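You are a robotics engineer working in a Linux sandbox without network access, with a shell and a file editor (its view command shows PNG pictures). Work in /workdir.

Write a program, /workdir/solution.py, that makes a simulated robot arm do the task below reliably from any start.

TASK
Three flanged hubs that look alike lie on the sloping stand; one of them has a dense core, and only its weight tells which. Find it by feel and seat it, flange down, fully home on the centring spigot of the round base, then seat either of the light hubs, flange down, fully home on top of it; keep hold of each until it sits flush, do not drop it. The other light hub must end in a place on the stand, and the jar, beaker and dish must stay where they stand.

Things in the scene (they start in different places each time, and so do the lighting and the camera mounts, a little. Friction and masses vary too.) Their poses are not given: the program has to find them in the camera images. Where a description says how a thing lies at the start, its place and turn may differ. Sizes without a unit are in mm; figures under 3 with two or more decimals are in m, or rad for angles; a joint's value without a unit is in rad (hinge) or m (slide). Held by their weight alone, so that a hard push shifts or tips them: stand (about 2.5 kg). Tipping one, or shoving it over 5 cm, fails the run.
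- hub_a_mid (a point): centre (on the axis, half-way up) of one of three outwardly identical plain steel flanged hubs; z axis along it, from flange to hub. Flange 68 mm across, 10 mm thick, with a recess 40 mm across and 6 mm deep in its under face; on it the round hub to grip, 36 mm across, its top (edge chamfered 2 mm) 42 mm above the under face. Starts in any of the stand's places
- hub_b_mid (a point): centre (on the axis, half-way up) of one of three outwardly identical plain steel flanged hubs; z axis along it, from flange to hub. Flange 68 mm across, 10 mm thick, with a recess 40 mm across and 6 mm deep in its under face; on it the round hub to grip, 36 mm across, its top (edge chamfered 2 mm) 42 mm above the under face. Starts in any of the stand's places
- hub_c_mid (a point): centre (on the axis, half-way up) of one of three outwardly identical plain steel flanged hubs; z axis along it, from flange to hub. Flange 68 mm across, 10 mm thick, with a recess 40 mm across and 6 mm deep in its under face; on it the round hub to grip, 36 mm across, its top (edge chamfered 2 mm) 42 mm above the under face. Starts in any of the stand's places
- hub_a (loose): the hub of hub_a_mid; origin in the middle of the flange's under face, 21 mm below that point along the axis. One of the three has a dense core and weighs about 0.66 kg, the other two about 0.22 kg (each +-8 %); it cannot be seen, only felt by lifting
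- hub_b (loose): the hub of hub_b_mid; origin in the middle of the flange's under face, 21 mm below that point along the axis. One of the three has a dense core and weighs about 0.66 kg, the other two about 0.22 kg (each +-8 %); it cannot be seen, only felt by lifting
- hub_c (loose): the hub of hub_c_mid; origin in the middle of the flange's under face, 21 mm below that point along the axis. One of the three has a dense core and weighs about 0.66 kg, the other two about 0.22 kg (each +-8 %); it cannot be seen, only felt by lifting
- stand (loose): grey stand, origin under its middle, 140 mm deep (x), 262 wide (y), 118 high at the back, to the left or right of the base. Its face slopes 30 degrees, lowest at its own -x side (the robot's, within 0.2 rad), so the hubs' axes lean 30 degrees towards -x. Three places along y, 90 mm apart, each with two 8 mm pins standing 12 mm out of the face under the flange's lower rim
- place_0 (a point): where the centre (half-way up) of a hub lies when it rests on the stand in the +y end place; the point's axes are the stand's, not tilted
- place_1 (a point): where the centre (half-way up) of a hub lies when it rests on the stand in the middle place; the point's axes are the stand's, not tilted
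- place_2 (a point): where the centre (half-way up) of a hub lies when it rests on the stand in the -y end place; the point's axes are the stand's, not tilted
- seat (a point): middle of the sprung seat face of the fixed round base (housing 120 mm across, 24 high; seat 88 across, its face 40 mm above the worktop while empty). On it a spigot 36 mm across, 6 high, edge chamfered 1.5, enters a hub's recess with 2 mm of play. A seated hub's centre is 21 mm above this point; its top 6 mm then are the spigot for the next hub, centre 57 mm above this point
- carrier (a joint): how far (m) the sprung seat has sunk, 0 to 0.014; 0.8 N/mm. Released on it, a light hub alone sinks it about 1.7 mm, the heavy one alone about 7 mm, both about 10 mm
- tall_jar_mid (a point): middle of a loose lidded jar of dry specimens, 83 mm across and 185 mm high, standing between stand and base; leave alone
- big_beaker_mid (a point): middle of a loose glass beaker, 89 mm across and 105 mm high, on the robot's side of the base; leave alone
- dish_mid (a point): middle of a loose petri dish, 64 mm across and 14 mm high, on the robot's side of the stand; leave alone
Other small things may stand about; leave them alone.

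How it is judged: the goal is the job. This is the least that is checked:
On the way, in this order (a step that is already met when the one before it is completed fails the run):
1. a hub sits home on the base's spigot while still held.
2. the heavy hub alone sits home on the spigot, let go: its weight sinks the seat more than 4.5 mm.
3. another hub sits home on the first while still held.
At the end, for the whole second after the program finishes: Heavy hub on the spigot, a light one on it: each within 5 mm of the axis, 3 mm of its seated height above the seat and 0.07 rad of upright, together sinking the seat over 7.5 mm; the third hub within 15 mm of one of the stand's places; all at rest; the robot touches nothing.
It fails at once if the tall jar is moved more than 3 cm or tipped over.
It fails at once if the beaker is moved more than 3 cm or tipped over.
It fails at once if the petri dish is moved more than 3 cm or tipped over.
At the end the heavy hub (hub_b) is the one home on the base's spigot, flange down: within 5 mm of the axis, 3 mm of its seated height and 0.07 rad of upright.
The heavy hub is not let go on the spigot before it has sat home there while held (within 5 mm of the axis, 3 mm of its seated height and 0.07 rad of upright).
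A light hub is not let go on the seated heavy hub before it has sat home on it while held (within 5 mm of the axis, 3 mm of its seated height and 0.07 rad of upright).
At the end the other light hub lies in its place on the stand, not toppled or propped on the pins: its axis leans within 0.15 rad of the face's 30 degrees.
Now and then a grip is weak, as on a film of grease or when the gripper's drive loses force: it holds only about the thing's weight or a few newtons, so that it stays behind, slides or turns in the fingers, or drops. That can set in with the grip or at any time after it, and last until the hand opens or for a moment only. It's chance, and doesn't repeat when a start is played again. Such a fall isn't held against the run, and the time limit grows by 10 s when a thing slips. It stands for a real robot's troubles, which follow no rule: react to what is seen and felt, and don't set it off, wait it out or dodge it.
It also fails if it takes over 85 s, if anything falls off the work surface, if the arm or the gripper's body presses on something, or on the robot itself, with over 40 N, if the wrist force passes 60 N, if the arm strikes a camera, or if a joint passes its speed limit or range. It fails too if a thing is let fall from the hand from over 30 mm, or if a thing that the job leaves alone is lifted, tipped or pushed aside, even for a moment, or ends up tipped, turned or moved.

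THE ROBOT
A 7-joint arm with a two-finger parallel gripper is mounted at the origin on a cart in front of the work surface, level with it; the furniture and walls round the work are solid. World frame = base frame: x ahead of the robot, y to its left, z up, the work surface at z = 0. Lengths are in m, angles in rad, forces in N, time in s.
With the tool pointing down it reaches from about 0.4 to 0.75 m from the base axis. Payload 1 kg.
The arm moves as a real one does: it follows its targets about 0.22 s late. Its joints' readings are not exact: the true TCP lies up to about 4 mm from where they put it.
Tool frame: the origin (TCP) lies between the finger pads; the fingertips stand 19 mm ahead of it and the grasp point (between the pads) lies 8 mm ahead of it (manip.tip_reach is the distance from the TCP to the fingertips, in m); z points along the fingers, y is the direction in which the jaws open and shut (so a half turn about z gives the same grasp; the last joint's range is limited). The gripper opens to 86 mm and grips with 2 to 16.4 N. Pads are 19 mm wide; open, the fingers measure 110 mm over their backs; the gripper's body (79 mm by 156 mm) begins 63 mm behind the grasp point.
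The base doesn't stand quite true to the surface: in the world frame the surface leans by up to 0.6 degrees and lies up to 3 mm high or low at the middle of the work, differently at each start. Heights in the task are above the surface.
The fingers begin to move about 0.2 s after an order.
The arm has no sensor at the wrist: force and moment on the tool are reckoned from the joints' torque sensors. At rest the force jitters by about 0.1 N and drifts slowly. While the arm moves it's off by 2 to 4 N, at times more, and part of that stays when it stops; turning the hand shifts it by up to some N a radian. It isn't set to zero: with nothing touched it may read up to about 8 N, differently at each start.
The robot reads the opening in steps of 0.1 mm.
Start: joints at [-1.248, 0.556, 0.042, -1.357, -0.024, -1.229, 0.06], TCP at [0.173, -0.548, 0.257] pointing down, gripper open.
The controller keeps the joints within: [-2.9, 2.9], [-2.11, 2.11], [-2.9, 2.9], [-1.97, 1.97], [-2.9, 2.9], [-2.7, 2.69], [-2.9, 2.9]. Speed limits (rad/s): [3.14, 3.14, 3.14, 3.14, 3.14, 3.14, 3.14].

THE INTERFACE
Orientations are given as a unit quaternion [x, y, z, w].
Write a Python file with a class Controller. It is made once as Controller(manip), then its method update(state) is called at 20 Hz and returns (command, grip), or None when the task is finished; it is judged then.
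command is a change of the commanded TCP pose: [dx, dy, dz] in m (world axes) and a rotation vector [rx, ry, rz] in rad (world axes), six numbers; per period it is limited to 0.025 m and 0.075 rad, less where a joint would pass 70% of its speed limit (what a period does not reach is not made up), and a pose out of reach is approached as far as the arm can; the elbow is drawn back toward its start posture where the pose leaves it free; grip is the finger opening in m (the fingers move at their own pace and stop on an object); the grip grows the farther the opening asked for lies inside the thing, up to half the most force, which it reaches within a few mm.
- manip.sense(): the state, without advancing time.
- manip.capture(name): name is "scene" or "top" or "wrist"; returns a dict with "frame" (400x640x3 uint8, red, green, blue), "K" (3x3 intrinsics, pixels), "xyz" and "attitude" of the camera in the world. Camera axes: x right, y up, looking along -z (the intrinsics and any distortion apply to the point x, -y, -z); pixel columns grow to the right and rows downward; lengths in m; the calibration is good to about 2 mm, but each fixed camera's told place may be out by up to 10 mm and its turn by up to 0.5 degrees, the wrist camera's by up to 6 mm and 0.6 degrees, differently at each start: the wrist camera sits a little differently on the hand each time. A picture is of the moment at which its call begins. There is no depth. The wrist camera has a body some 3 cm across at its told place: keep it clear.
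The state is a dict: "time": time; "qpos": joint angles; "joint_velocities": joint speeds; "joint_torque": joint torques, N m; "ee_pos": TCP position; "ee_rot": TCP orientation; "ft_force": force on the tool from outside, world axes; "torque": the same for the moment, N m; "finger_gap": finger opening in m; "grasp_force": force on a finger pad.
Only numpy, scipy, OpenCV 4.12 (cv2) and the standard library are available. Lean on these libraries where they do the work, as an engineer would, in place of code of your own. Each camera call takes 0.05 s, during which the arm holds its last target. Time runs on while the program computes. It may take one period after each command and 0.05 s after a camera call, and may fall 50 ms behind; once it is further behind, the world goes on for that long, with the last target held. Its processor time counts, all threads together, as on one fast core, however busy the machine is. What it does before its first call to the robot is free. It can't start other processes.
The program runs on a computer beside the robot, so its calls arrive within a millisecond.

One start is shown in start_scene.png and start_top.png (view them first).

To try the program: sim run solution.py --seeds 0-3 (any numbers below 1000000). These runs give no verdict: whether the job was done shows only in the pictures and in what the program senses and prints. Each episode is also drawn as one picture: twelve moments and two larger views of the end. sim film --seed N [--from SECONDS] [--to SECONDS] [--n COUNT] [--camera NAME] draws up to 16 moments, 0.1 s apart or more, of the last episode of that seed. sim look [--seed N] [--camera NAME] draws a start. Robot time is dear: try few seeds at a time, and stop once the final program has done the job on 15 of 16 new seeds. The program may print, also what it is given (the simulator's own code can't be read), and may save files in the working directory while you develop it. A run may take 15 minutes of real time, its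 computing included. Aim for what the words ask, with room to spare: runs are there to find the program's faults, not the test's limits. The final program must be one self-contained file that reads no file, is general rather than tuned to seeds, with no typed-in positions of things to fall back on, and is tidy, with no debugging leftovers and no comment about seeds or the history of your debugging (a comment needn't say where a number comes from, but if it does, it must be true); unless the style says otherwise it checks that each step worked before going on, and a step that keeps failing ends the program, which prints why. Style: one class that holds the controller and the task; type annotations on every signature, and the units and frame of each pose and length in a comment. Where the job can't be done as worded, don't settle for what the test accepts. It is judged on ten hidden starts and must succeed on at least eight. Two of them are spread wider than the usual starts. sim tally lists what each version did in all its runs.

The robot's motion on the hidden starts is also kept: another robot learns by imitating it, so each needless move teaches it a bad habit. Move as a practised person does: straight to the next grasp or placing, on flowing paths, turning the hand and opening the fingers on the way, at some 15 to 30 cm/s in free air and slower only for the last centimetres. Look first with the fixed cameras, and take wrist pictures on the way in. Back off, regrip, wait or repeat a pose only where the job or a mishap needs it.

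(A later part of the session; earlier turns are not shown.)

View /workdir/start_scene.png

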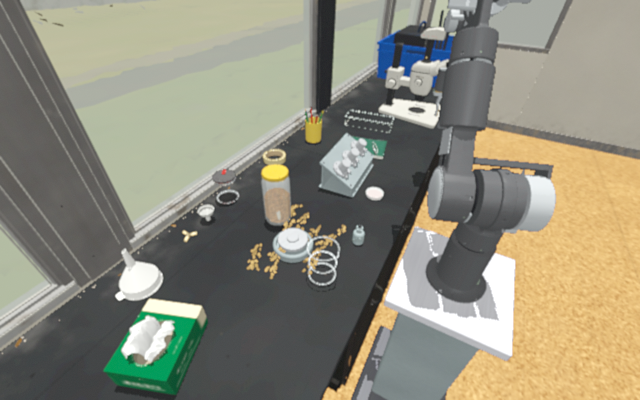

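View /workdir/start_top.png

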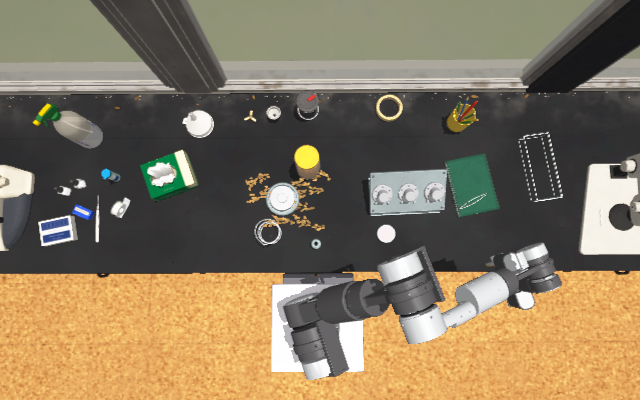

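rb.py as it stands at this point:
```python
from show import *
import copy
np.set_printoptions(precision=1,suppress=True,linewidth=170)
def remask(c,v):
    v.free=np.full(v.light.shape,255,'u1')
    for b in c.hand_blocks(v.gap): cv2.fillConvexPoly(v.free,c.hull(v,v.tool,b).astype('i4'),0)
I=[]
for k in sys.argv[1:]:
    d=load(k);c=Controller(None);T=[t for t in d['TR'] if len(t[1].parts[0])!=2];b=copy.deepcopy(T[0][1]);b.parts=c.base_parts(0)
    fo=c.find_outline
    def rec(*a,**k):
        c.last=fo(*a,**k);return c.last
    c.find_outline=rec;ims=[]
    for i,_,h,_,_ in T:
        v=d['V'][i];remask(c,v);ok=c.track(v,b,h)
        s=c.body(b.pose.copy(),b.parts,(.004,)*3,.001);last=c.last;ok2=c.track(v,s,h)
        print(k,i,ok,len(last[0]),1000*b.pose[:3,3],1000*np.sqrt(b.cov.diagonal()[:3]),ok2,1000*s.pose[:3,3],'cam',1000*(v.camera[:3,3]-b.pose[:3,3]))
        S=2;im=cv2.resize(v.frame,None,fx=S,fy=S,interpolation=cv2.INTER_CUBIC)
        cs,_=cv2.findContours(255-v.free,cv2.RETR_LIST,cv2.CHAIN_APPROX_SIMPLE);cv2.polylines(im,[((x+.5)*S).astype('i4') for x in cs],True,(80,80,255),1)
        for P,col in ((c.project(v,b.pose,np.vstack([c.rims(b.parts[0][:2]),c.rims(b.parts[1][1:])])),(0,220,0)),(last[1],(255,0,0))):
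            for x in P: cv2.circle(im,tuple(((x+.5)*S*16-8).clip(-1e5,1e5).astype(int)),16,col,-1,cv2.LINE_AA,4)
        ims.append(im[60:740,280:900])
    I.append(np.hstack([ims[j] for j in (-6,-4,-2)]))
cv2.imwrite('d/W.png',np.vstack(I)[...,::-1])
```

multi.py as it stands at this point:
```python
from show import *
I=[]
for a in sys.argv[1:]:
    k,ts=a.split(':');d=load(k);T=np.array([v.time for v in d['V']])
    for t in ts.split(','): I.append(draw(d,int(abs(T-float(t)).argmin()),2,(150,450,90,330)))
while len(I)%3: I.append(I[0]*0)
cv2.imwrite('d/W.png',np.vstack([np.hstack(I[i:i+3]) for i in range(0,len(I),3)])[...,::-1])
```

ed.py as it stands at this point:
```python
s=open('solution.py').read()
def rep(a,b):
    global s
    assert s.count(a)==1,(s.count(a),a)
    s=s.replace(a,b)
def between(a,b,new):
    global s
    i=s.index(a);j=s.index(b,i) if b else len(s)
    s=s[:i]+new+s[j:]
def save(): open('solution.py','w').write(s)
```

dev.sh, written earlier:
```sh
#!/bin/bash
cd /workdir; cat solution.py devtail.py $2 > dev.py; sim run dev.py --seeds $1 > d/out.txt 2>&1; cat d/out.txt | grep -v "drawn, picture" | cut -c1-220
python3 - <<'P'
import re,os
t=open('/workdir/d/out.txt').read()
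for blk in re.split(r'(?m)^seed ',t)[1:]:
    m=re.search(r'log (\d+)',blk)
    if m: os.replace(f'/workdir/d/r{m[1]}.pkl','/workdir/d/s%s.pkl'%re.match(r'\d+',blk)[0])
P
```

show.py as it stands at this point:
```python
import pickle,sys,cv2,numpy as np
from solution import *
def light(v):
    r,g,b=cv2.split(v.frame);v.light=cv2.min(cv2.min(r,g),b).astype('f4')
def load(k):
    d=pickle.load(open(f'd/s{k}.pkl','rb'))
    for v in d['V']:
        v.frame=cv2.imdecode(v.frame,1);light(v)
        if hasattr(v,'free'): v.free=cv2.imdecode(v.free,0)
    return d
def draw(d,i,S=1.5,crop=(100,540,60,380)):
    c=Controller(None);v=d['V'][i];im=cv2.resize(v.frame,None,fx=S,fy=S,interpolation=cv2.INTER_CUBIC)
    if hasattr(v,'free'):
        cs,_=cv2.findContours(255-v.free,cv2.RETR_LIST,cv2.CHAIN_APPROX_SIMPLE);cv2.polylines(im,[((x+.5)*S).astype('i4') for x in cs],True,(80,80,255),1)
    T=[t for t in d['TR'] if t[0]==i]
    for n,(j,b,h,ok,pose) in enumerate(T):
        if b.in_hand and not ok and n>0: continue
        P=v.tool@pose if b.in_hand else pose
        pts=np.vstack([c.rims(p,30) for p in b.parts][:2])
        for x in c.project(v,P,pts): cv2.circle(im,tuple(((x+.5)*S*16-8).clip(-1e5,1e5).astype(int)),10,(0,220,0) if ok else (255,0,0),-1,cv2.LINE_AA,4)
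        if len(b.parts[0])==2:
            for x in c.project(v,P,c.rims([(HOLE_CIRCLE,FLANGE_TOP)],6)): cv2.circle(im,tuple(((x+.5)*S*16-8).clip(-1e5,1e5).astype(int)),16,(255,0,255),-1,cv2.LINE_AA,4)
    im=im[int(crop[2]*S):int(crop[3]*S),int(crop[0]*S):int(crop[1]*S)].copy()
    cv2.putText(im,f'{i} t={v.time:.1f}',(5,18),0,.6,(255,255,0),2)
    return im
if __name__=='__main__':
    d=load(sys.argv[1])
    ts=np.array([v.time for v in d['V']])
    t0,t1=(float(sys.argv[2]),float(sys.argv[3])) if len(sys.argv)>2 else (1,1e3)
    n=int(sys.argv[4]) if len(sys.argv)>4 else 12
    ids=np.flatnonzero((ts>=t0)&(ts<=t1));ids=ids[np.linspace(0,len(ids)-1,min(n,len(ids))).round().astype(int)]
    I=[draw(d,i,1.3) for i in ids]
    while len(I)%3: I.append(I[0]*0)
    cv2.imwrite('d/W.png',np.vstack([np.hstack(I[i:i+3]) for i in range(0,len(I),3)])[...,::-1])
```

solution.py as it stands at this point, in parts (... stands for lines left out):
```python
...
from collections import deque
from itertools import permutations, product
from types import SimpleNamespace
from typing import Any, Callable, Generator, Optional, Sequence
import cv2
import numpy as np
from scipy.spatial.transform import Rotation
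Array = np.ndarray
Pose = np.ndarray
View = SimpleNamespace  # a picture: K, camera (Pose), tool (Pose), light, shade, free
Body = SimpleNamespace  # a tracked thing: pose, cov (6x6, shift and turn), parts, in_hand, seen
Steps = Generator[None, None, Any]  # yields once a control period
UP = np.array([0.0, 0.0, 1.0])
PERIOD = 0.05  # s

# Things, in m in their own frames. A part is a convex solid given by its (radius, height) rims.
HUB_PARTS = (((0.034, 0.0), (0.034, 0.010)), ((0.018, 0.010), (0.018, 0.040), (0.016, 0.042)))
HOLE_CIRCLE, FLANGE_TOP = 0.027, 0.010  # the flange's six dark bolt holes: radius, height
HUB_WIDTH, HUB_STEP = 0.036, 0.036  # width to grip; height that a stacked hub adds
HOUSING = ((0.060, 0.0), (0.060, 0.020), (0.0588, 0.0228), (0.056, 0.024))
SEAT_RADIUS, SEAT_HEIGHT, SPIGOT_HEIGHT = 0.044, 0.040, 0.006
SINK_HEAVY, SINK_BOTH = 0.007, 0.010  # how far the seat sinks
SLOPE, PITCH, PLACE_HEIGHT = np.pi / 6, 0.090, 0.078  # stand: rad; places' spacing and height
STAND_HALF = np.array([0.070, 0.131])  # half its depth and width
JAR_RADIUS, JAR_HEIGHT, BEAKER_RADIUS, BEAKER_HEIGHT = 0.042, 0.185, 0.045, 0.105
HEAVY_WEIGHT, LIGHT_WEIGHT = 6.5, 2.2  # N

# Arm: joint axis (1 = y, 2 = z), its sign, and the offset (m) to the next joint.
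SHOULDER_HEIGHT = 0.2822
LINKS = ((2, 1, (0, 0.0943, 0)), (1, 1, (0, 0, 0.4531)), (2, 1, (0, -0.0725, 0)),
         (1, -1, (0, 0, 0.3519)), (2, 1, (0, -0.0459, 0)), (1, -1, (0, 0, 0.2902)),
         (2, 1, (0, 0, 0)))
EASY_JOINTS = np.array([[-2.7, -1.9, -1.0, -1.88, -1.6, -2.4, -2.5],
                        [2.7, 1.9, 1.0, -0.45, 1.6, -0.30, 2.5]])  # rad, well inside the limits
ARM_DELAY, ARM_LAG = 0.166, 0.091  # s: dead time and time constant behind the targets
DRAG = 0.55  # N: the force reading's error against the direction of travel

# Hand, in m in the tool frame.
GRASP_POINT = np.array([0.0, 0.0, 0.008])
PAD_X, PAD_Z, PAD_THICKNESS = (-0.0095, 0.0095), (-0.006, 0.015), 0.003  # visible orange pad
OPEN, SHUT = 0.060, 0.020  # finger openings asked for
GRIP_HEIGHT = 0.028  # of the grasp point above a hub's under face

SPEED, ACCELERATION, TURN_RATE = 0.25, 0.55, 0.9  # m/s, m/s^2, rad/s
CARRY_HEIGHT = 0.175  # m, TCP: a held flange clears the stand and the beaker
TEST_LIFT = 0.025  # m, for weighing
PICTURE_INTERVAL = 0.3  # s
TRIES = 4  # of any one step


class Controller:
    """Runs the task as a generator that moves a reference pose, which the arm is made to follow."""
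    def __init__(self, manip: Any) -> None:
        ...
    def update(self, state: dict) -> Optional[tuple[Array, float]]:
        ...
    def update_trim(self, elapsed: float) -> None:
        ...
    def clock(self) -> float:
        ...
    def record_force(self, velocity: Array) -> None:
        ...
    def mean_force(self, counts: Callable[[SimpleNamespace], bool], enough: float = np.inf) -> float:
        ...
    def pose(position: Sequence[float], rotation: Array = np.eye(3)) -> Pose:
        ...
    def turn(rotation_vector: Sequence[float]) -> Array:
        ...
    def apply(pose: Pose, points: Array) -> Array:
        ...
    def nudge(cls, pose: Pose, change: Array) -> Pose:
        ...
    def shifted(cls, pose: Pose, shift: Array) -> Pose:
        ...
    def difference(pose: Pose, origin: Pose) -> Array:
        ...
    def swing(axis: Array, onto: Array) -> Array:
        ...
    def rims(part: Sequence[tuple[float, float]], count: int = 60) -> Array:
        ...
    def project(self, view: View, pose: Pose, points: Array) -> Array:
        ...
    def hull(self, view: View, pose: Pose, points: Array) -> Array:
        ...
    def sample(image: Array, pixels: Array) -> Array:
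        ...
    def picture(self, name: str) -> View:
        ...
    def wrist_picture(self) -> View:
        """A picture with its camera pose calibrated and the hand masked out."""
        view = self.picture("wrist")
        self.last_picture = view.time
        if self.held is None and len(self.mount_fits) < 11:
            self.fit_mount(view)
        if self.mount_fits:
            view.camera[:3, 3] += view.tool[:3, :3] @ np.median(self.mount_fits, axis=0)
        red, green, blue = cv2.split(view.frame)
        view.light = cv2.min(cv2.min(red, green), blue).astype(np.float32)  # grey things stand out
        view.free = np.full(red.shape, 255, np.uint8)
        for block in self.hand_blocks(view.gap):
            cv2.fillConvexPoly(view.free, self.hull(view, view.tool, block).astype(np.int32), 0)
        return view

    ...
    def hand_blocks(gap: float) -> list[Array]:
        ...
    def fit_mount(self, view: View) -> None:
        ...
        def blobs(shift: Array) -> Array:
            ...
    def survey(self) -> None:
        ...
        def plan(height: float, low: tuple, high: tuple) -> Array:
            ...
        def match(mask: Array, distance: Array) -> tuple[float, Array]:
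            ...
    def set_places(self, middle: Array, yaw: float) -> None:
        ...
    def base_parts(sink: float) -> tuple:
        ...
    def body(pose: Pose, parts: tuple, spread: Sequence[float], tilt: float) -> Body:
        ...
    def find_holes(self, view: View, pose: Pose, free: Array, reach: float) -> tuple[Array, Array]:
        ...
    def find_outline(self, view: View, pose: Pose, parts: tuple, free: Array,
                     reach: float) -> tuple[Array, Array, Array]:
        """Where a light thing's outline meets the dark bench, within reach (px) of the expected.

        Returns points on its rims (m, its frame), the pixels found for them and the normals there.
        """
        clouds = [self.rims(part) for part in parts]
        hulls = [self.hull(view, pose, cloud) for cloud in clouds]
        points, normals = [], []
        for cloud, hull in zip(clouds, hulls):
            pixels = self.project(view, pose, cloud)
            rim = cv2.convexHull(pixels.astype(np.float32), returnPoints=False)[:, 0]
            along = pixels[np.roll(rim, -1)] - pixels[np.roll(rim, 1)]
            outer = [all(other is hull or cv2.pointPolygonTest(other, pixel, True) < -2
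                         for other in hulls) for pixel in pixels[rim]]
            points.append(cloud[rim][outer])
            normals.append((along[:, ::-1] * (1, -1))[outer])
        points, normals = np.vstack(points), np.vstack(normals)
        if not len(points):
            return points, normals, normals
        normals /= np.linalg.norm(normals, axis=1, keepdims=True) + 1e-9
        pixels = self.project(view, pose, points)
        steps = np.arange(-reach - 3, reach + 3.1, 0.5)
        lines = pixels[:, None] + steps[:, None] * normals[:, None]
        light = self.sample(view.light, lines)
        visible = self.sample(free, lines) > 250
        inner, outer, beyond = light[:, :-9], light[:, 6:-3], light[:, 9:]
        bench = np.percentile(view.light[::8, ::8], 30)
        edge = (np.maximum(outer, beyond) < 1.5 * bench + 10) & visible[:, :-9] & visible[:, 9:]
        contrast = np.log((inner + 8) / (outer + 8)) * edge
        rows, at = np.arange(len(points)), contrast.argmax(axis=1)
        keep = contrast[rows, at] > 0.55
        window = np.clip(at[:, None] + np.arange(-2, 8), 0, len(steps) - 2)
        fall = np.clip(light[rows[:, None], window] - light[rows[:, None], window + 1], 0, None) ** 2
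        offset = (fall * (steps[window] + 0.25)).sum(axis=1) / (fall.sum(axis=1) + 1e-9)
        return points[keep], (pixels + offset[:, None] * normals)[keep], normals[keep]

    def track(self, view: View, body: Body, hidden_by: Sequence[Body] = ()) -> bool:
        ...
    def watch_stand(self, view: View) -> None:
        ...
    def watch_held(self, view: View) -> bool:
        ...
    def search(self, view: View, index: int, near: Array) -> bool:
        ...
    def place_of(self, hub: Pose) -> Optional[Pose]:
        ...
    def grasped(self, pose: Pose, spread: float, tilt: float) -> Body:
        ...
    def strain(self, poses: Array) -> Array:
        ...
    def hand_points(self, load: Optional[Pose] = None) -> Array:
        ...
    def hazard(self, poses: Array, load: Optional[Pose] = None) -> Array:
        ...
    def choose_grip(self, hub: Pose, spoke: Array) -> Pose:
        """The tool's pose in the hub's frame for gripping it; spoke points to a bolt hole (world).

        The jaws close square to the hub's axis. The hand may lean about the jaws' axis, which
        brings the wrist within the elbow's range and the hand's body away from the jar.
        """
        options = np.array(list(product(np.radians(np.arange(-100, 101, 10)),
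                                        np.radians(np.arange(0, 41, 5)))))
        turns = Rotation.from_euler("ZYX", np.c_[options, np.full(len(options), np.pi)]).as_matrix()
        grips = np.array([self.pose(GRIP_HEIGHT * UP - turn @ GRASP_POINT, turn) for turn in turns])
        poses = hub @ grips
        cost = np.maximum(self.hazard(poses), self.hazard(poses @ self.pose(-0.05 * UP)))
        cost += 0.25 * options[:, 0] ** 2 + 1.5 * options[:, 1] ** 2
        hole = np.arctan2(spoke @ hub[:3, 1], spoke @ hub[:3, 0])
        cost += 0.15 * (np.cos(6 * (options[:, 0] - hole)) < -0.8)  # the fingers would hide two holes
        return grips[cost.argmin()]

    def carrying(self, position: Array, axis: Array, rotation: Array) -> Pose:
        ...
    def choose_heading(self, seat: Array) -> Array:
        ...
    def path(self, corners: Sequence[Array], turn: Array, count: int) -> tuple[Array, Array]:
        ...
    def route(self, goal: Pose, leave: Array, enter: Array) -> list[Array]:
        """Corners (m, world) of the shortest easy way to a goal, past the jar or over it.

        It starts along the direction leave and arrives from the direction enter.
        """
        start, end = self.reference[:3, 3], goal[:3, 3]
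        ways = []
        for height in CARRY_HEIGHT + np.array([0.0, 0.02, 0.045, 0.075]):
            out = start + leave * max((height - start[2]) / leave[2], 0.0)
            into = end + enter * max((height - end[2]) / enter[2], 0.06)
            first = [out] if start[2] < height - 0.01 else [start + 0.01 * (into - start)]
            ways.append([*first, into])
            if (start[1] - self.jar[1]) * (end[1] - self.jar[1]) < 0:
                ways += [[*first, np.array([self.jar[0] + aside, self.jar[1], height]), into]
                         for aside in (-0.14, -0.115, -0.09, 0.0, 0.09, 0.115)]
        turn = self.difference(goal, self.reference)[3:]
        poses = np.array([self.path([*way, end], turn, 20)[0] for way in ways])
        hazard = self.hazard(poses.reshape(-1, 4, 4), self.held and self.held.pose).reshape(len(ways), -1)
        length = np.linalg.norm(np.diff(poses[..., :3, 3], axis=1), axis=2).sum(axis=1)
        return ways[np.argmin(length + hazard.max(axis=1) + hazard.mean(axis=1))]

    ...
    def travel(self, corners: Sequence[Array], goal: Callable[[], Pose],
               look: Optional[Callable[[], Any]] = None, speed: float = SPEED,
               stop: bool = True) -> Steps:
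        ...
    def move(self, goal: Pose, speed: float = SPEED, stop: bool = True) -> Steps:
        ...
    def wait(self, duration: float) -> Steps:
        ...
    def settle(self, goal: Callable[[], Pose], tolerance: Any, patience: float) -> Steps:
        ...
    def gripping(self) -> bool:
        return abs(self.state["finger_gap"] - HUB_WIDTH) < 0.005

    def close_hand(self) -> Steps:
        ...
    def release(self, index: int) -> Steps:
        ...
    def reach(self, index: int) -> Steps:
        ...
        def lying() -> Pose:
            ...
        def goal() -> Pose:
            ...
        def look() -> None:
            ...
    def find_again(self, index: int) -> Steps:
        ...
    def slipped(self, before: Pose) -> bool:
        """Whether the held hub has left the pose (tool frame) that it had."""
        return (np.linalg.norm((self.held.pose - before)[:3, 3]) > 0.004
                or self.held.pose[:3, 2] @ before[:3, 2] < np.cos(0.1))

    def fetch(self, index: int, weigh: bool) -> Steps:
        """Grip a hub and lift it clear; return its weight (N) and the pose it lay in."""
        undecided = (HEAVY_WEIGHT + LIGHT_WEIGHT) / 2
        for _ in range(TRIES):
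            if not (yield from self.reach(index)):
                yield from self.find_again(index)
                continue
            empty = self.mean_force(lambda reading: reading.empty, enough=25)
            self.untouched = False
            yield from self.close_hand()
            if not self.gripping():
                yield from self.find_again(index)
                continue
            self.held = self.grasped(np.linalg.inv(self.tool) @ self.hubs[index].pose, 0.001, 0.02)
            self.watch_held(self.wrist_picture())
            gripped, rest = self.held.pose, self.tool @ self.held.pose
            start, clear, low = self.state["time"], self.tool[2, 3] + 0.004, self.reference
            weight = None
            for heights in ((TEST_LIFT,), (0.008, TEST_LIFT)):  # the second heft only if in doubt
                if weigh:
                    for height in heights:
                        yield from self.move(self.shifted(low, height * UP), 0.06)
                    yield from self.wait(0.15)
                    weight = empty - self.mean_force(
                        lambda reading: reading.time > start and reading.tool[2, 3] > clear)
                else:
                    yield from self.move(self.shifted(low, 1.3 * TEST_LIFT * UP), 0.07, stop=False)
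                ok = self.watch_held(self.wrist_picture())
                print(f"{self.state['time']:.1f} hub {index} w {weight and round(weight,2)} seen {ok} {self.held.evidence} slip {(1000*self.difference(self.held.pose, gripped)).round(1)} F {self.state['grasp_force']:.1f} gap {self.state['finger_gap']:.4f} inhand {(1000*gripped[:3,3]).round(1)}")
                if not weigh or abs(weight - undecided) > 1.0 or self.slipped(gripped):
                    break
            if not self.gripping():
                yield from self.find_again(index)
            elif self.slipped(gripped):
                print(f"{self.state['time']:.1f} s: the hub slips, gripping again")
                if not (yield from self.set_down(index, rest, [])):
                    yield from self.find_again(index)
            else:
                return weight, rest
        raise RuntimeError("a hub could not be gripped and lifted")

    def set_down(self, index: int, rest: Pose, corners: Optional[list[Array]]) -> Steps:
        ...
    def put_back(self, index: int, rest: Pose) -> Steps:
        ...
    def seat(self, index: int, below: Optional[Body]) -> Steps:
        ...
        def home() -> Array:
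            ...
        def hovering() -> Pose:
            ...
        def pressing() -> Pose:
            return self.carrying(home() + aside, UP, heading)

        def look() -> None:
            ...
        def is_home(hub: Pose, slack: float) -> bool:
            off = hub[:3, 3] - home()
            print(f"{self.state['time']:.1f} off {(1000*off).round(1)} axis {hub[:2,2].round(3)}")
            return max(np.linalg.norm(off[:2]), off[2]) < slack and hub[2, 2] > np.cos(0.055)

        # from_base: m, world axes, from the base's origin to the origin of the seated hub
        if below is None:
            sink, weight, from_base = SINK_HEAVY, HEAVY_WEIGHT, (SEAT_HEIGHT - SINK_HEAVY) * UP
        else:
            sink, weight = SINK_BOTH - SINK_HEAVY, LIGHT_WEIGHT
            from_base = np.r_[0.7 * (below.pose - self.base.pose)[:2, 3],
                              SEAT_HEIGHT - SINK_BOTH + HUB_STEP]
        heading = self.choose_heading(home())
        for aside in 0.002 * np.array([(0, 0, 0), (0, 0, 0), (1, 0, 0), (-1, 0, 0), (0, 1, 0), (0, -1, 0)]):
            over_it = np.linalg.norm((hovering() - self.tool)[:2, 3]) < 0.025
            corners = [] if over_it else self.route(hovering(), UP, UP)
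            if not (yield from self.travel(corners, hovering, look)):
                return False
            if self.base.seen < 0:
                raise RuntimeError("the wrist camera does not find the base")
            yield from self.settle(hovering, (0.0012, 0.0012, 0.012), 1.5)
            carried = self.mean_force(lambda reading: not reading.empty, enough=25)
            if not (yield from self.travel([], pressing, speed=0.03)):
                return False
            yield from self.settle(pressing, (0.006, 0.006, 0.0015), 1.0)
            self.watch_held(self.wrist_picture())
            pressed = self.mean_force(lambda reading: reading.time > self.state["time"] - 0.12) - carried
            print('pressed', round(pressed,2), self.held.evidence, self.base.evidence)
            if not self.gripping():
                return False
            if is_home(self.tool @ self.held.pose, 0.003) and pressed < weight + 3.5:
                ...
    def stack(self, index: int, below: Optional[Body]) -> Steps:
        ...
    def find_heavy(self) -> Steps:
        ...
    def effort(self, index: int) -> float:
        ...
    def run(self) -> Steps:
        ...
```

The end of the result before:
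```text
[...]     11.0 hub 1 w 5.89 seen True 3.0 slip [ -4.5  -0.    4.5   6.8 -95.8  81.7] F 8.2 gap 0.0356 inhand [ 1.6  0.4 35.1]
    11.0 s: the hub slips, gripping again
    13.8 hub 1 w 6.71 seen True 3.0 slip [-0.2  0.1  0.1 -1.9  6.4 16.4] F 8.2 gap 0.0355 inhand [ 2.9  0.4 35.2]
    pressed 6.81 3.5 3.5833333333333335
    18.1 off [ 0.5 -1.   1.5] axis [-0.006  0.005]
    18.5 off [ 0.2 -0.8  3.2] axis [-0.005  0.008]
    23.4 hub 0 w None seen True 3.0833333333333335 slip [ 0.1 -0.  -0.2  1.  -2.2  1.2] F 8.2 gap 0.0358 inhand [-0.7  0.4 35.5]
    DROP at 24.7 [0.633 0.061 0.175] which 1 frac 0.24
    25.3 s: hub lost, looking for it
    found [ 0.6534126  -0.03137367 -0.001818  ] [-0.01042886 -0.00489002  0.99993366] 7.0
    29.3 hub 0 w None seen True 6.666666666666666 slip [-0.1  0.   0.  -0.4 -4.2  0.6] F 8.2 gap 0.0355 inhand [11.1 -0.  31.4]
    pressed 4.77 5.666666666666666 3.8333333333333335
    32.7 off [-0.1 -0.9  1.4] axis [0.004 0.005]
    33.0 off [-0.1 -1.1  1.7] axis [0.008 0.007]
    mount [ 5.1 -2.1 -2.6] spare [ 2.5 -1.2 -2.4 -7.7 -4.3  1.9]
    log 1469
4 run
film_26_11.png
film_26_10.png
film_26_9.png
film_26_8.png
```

```bash
cd /workdir; cat > sc.py <<'E'
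from show import *
import copy
from scipy.optimize import least_squares
np.set_printoptions(precision=2,suppress=True,linewidth=170)
for k in range(4,12):
    d=load(k);c=Controller(None);r=[];hr=[]
    for i,v in enumerate(d['V'][:30]):
        T=[t for t in d['TR'] if t[0]==i and t[3] and not t[1].in_hand and len(t[1].parts[0])==2]
        if len(T)>=2:
            H=[c.find_holes(v,t[4],v.free,.006) for t in T]
            n=[round(np.linalg.norm((t[4]-T[0][4])[:3,3])/.09) for t in T]
            if min(len(h[0]) for h in H)<3: continue
            u=T[-1][4][:3,3]-T[0][4][:3,3];u/=np.linalg.norm(u)
            def f(x):
                P=c.nudge(T[0][4],x[:6]);uu=c.turn(x[3:6])@u
                return np.concatenate([(c.project(v,c.shifted(P,uu*.09*m)@c.pose((0,0,0),c.turn((0,0,x[7+j]))),h[0]*[1+x[6],1+x[6],1])-h[1]).ravel() for j,(m,h) in enumerate(zip(n,H))]+[x[7:]*.1])
            s=least_squares(f,np.zeros(10),loss='soft_l1',f_scale=.3);hr.append(27*(1+s.x[6]))
    print(k,np.median(hr),len(hr))
E
python3 sc.py; python3 rb.py 9 8 | tail -22
```

View /workdir/pics/film_26_9.png

```bash
cd /workdir; python3 multi.py 9:22.8,23.3,33.6 8:14.8,15.3,25.3
```

View /workdir/d/W.png

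```text
4 26.932102051876576 11
5 27.04626627051912 14
6 27.022622068258286 6
7 26.985169174582143 5
8 26.942914334434587 6
9 26.89867760946926 17
10 26.801279107828424 10
11 26.941051130699048 10
9 53 False 9 [487.5 161.4   0. ] [12. 12.  4.] False [487.5 161.4   0. ] cam [  15.5 -147.2  302.9]
9 54 True 18 [487.8 164.7   1.1] [0.5 0.6 3.3] True [487.7 164.6   1.7] cam [  8.9 -95.3 291.4]
9 55 True 15 [487.9 163.9  -2.6] [0.4 0.6 1.7] True [487.8 163.4  -4.1] cam [  8.8 -67.1 254.9]
9 56 True 17 [487.8 163.7  -3.3] [0.3 0.5 1. ] True [487.7 163.6  -3.7] cam [  8.5 -62.2 226.4]
9 82 True 22 [488.4 164.6  -5.6] [0.8 1.3 2.2] True [487.7 165.9  -7.9] cam [  84.7 -104.2  347.6]
9 83 True 26 [486.4 164.5  -6.5] [0.4 0.5 1.8] True [486.2 164.5  -6.9] cam [ 91.4 -38.2 328.1]
9 84 False 3 [486.4 164.5  -6.5] [0.4 0.5 1.8] False [486.4 164.5  -6.5] cam [ 93.3 -12.1 276.1]
9 85 False 5 [486.4 164.5  -6.5] [0.4 0.5 1.8] False [486.4 164.5  -6.5] cam [ 91.5  -8.6 241.3]
8 40 True 36 [ 558.8 -304.3   -3.1] [1.3 1.3 2.2] True [ 558.2 -305.    -4.2] cam [134.   86.1 288.4]
8 41 True 40 [ 560.7 -303.2   -1.1] [0.5 0.6 1.3] True [ 561.  -302.9   -0.4] cam [106.1  47.5 299.3]
8 42 True 38 [ 561.8 -302.    -0.1] [0.3 0.3 1.1] True [ 561.9 -301.9    0.4] cam [ 76.2   0.9 289.4]
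8 43 True 39 [ 562.4 -301.4   -0.2] [0.2 0.2 0.9] True [ 562.5 -301.4   -0.5] cam [ 64.7 -17.5 255.3]
8 44 True 42 [ 562.5 -301.2   -0.1] [0.2 0.2 0.6] True [ 562.5 -301.2   -0. ] cam [ 64.6 -19.4 226.1]
8 69 True 45 [ 561.3 -303.7    0.2] [0.4 0.5 1.1] True [ 561.2 -303.8    0. ] cam [126.1  84.8 308.8]
8 70 True 45 [ 561.9 -302.8    0.1] [0.3 0.3 1. ] True [ 561.9 -302.8    0.1] cam [108.1  17.  293.8]
8 71 True 43 [ 562.4 -301.8   -0.3] [0.3 0.2 0.8] True [ 562.4 -301.7   -0.6] cam [102.   -7.1 254.7]
8 72 True 43 [ 562.4 -301.5   -0.3] [0.2 0.2 0.6] True [ 562.4 -301.5   -0.3] cam [101.4  -8.  229.9]
```

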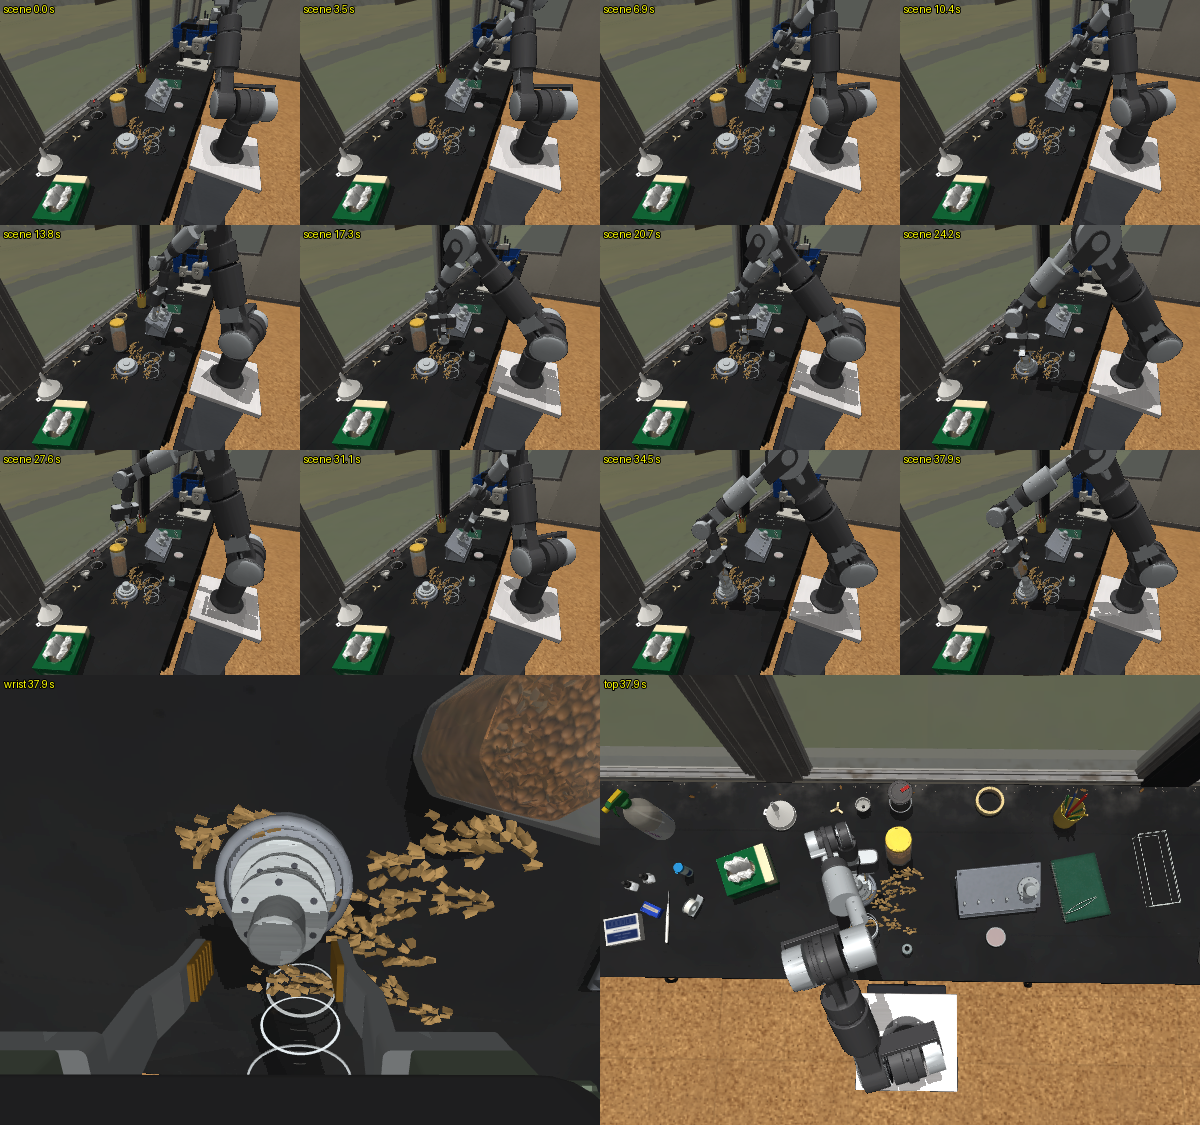

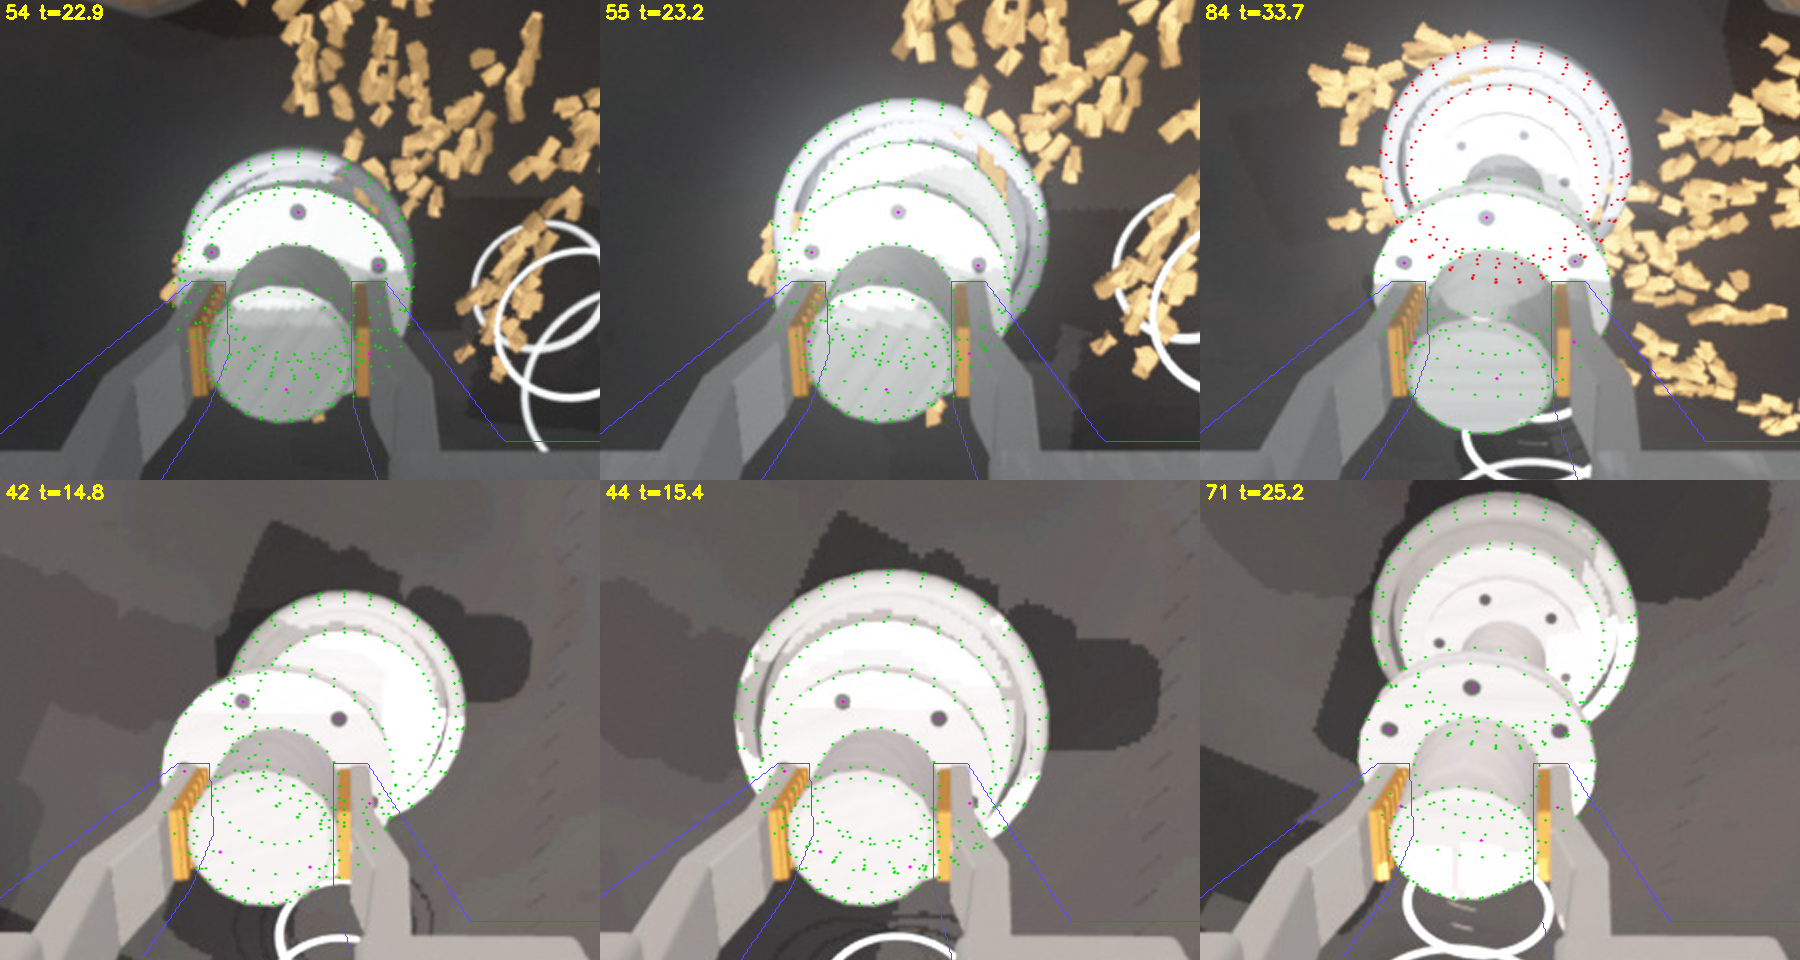

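```bash
cd /workdir; python3 - <<'E'
from ed import *
rep("HOUSING = ((0.060, 0.0), (0.060, 0.020), (0.0588, 0.0228), (0.056, 0.024))","HOUSING = ((0.0596, 0.0), (0.0596, 0.020), (0.0584, 0.0228), (0.0556, 0.024))  # faceted: mean radii")
rep("""        red, green, blue = cv2.split(view.frame)
        view.light = cv2.min(cv2.min(red, green), blue).astype(np.float32)  # grey things stand out
""","""        red, green, blue = cv2.split(view.frame)
        least, most = cv2.min(cv2.min(red, green), blue), cv2.max(cv2.max(red, green), blue)
        tint = cv2.subtract(cv2.subtract(most, least), 25)
        view.light = cv2.subtract(least, tint).astype(np.float32)  # only grey things are light
""")
rep("steps = np.arange(-reach - 3, reach + 3.1, 0.5)","steps = np.arange(-reach - 3, reach + 8.1, 0.5)")
between("        inner, outer, beyond =","        window =",'''        inner, outer, beyond = light[:, :-19], light[:, 6:-13], light[:, 9:-10]
        bench = np.minimum(1.3 * np.maximum(light[:, 19:], 30) + 10,
                           2.5 * np.percentile(view.light[::8, ::8], 30) + 25)
        edge = (np.maximum(outer, beyond) < bench) & visible[:, :-19] & visible[:, 9:-10]
        contrast = np.log((inner + 8) / (outer + 8)) * edge
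        rows, at = np.arange(len(points)), contrast.argmax(axis=1)
        keep = contrast[rows, at] > 0.45
''')
rep("-1.88, -1.6, -2.4, -2.5],\n                        [2.7, 1.9, 1.0, -0.45,","-1.88, -1.6, -2.4, -2.5],\n                        [2.7, 1.9, 1.0, -0.60,")
rep("for aside in (-0.14, -0.115, -0.09, 0.0, 0.09, 0.115)]","for aside in (-0.14, -0.115, -0.09, 0.0, 0.09, 0.115)\n                         if aside <= 0 or self.jar[0] + aside < FARTHEST]")
rep("TEST_LIFT =","FARTHEST = 0.68  # m ahead of the robot for a detour\nTEST_LIFT =")
rep("""        return abs(self.state["finger_gap"] - HUB_WIDTH) < 0.005""","""        return self.state["finger_gap"] > HUB_WIDTH - 0.007""")
rep("""            yield from self.close_hand()
            if not self.gripping():""","""            yield from self.close_hand()
            if abs(self.state["finger_gap"] - HUB_WIDTH) > 0.005:""")
rep('''        """Whether the held hub has left the pose (tool frame) that it had."""
        return (np''','''        """Whether the grip is weak, or the held hub has left the pose (tool frame) that it had."""
        return (self.state["grasp_force"] < 4.0
                or np''')
rep("""        hole = np.arctan2""","""        points = self.hand_points() @ poses[:, :3, :3].transpose(0, 2, 1) + poses[:, None, :3, 3]
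        for other in self.hubs:
            if np.linalg.norm((other.pose - hub)[:3, 3]) > 0.055:
                apart = np.linalg.norm(points - self.apply(other.pose, 0.02 * UP), axis=2).min(axis=1)
                cost += 200 * (0.038 - apart).clip(0)
        hole = np.arctan2""")
rep("return self.carrying(home() + aside, UP, heading)","return self.carrying(home() + aside - 0.0015 * UP, UP, heading)")
rep("pressed < weight + 3.5","pressed < weight + 4.0")
rep("{self.held.evidence} slip","{self.held.evidence:.1f} slip")
rep("self.held.evidence, self.base.evidence)","round(self.held.evidence,1), round(self.base.evidence,1))")
save()
s=open('show.py').read()
s=s.replace("v.light=cv2.min(cv2.min(r,g),b).astype('f4')","l=cv2.min(cv2.min(r,g),b);m=cv2.max(cv2.max(r,g),b);v.light=cv2.subtract(l,cv2.subtract(cv2.subtract(m,l),25)).astype('f4')")
open('show.py','w').write(s)
E
python3 rb.py 9 5 4 11| cut -c1-120; cat > drop2.py <<'E'

_B2=Controller
class Controller(_B2):
    """Test only: lets the hub go just above the stand."""
    def update(s,st):
        r=super().update(st)
        if r is None: return r
        if not hasattr(s,'h'): s.h=0.095+(s.key%97)/97*0.05; s.until=None
        if s.until is None and s.held is not None and len(s.on_stand)==2 and st['ee_pos'][2]>s.h+0.03:
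            s.until=st['time']+0.25; print('DROP at',round(st['time'],1),st['ee_pos'].round(3))
        if s.until and st['time']<s.until: return r[0],0.0385
        return r
E
./dev.sh 12-15 drop2.py;  ls -t pics | head -4
```

```text
9 53 False 9 [487.5 161.4   0. ] [12. 12.  4.] False [487.5 161.4   0. ] cam [  15.5 -147.2  302.9]
9 54 True 24 [487.7 164.    2.1] [0.4 0.5 3.1] True [487.6 163.9   3.5] cam [  9.  -94.6 290.5]
9 55 True 36 [487.8 163.1  -2. ] [0.2 0.3 1.2] True [487.7 163.   -2.8] cam [  9.  -66.4 254.4]
9 56 True 38 [487.8 163.1  -2.4] [0.2 0.2 0.7] True [487.8 163.1  -2.5] cam [  8.5 -61.6 225.5]
9 82 True 51 [487.1 167.4  -8.9] [0.5 0.8 1.5] True [486.4 169.  -12.3] cam [  86.  -107.   350.9]
9 83 True 43 [487.  165.   -7.7] [0.4 0.4 1.4] True [487.1 164.6  -6.3] cam [ 90.7 -38.7 329.3]
9 84 True 31 [487.2 163.8  -5.3] [0.4 0.3 1.3] True [487.3 163.5  -3. ] cam [ 92.5 -11.4 274.9]
9 85 True 31 [487.4 163.5  -3.8] [0.4 0.2 0.9] True [487.4 163.4  -2.9] cam [ 90.5  -7.6 238.6]
5 33 True 36 [487.2 302.8   0.1] [0.3 0.7 1.2] True [487.2 302.8   0. ] cam [ 108.  -124.3  249.3]
5 34 True 43 [486.8 302.9   0.3] [0.3 0.3 0.7] True [486.8 302.8   0.3] cam [111.6 -80.4 209.4]
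5 35 True 38 [486.7 303.    0.8] [0.2 0.3 0.5] True [486.8 302.9   1. ] cam [112.1 -71.2 176.1]
seed 12: ran (34.81 s, 0.36 s of it while the program computed)
  peaks (forces smoothed over 0.04 s; joint_speed as a share of its limit): {'wrist_N': 7.55, 'joint_speed': 0.4}
  printed:
    4.2 hub 2 w 2.0 seen True 4.1 slip [-0.2 -0.  -0.   2.8 -8.7 -0.3] F 8.2 gap 0.0358 inhand [-1.6  0.2 36.5]
    8.4 hub 1 w 2.09 seen True 4.2 slip [-0.2 -0.  -0.1  2.1 -9.6 -0.5] F 8.2 gap 0.0358 inhand [-0.  -0.1 36.7]
    12.5 hub 0 w 6.8 seen True 2.8 slip [ 0.1  0.1  0.5 -0.9  1.4 -1.6] F 8.2 gap 0.0358 inhand [ 2.4 -0.2 35.9]
    DROP at 12.9 [ 0.566 -0.182  0.151]
    13.5 s: hub lost, looking for it
    found [ 0.58332831 -0.18423094  0.08418744] [-0.48987807  0.08683716  0.86745535] 5.0
    16.9 hub 0 w None seen True 3.0 slip [ 0.1  0.1  0.4 -0.2  1.8 -4.5] F 8.2 gap 0.0359 inhand [ 2.9  0.1 35.5]
    pressed 7.09 3.1 3.5
    21.4 off [ 0.9 -0.7 -0.1] axis [-0.005  0.003]
    21.7 off [ 0.8 -0.8  0.6] axis [-0.009  0.004]
    27.1 hub 1 w None seen True 4.2 slip [ 0.2 -0.1 -0.1  3.6 -1.2  0.6] F 8.2 gap 0.0358 inhand [-1.4  0.1 35.7]
    pressed 3.73 4.7 3.2
    31.9 off [ 0.2 -0.7 -0.2] axis [-0.004  0.001]
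    32.2 off [ 0.2 -0.8  1.5] axis [-0.008 -0.004]
    mount [-2.2 -0.2  4.7] spare [-0.  -0.  -1.5 -8.2 -1.2  5. ]
    log 631
seed 13: ran (32.47 s, 0.72 s of it while the program computed)
  peaks (forces smoothed over 0.04 s; joint_speed as a share of its limit): {'wrist_N': 7.38, 'joint_speed': 0.35}
  printed:
    4.4 hub 2 w 1.94 seen True 3.2 slip [-0.  -0.  -0.   0.7 -1.6  0.9] F 8.2 gap 0.0358 inhand [-1.1  0.2 35. ]
    8.6 hub 1 w 2.13 seen False 3.0 slip [0. 0. 0. 0. 0. 0.] F 5.7 gap 0.0266 inhand [ 2.7  0.1 35.6]
    8.6 s: hub lost, looking for it
    found [ 0.59130041 -0.22507604  0.0809387 ] [-0.5009669   0.06380205  0.8631115 ] 4.25
    11.2 hub 1 w 5.83 seen True 3.0 slip [ 0.7  0.   0.1 -0.8  4.  -1.4] F 8.2 gap 0.0358 inhand [ 4.1  0.3 35. ]
    DROP at 11.7 [ 0.574 -0.224  0.158]
    12.3 s: hub lost, looking for it
    found [ 0.59580625 -0.21780181  0.08378853] [-0.4820048   0.04860025  0.87481963] 3.0833333333333335
    15.8 hub 1 w None seen True 3.0 slip [0.2 0.  0.  0.  2.3 2.9] F 8.2 gap 0.0355 inhand [ 2.8  0.3 34.8]
    pressed 7.85 4.0 3.4
    20.5 off [ 0.5 -0.5 -0.2] axis [-0.002  0.   ]
    20.8 off [ 0.4 -0.6  1.8] axis [-0.007  0.003]
    25.6 hub 0 w None seen True 3.6 slip [-0.1  0.   0.3 -1.  -1.3 -0.2] F 8.2 gap 0.0358 inhand [ 4.6  0.2 36. ]
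    pressed 1.48 4.8 3.4
    29.6 off [ 0.   1.3 -0. ] axis [-0.002 -0.002]
    30.0 off [ 0.2 -0.1  2.4] axis [0.003 0.   ]
    mount [ 0.  -3.6  3.2] spare [  0.1  -0.9  -0.2 -12.2   4.1  11.3]
    log 42345
seed 14: ran (32.52 s, 0.47 s of it while the program computed)
  peaks (forces smoothed over 0.04 s; joint_speed as a share of its limit): {'wrist_N': 7.71, 'joint_speed': 0.43}
  printed:
    4.8 hub 0 w 2.01 seen True 5.6 slip [ 0.   0.  -0.  -0.6  0.7 -0.6] F 8.2 gap 0.0355 inhand [15.6  0.2 30.7]
    9.2 hub 2 w 2.47 seen True 3.2 slip [ -0.2  -0.1  -0.3   6.  -12.7   0.5] F 8.2 gap 0.0355 inhand [ 2.   0.2 35.1]
    13.4 hub 1 w 6.28 seen True 4.8 slip [ 0.4 -0.1  0.4  0.5  8.6 -6.5] F 8.2 gap 0.0355 inhand [ 9.5 -0.  34.4]
    DROP at 13.4 [ 0.468 -0.163  0.137]
    13.9 s: hub lost, looking for it
    found [ 0.48345017 -0.16179938  0.08224302] [-0.50817006 -0.06509558  0.8587932 ] 4.0
    17.1 hub 1 w None seen True 4.9 slip [ 0.4 -0.1  0.7  5.1  4.1  4.6] F 8.2 gap 0.0355 inhand [ 9.5  0.  34.6]
    pressed 8.15 4.5 3.6
    21.2 off [ 0.2 -0.5 -0.1] axis [-0.002 -0.   ]
    21.5 off [ 0.4 -0.5  1.9] axis [-0.01  -0.004]
    25.7 hub 0 w None seen True 5.5 slip [ 0.6 -0.  -0.   0.3 15.7 -1. ] F 8.2 gap 0.0355 inhand [14.1  0.  32.2]
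    pressed 5.18 6.3 3.8
    29.6 off [ 0.  -0.8 -0.2] axis [-0.003  0.001]
    30.0 off [ 0.8 -1.1  1.9] axis [-0.034  0.006]
    mount [ 2.6 -2.   1.5] spare [  0.1  -0.    0.4  -2.9 -14.4   6.1]
    log 696
seed 15: ran (30.5 s, 0.8 s of it while the program computed)
  peaks (forces smoothed over 0.04 s; joint_speed as a share of its limit): {'wrist_N': 7.76, 'joint_speed': 0.28}
  printed:
    6.8 hub 0 w 5.95 seen True 5.2 slip [-0.   0.   0.2 -1.5 -1.2  1.4] F 8.2 gap 0.0358 inhand [ 6.9 -0.5 31.9]
    DROP at 7.2 [0.456 0.31  0.141]
    7.8 s: hub lost, looking for it
    found [0.47082352 0.30630944 0.08249955] [-0.50316473  0.08012101  0.86046841] 4.916666666666667
    11.3 hub 0 w None seen True 3.1 slip [-4.4 -0.3 15.3  1.2 -1.3  5.6] F 8.2 gap 0.0355 inhand [ 5.6 -0.2 34.3]
    11.3 s: the hub slips, gripping again
    11.5 s: hub lost, looking for it
    found [0.47097172 0.30653378 0.0807555 ] [-0.48612202  0.09067176  0.86917433] 5.083333333333333
    14.1 hub 0 w None seen True 3.2 slip [ 0.6 -0.1  0.2  3.6  9.7  2.6] F 8.2 gap 0.0359 inhand [ 5.8 -0.1 34.9]
    pressed 7.64 4.8 3.1
    19.1 off [ 0.4  0.2 -0.1] axis [-0.002  0.   ]
    19.4 off [0.4 0.  2.4] axis [-0.006 -0.004]
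    23.8 hub 2 w None seen True 5.5 slip [ 0.1  0.  -0.   1.   5.3  2.5] F 8.2 gap 0.0358 inhand [16.8 -0.3 30. ]
    pressed 4.79 5.0 3.6
    27.7 off [ 0.1 -0.1 -0.2] axis [0.004 0.   ]
    28.1 off [ 0.5 -0.2  1. ] axis [0.007 0.003]
    mount [-0.8  4.8  4.8] spare [ 0.5 -0.5  1.1 14.5  8.1  1.9]
    log 11858
4 run
film_30_15.png
film_30_14.png
film_30_13.png
film_30_12.png
Traceback (most recent call last):
  File "/workdir/rb.py", line 23, in <module>
    I.append(np.hstack([ims[j] for j in (-6,-4,-2)]))
                        ~~~^^^
IndexError: list index out of range
```

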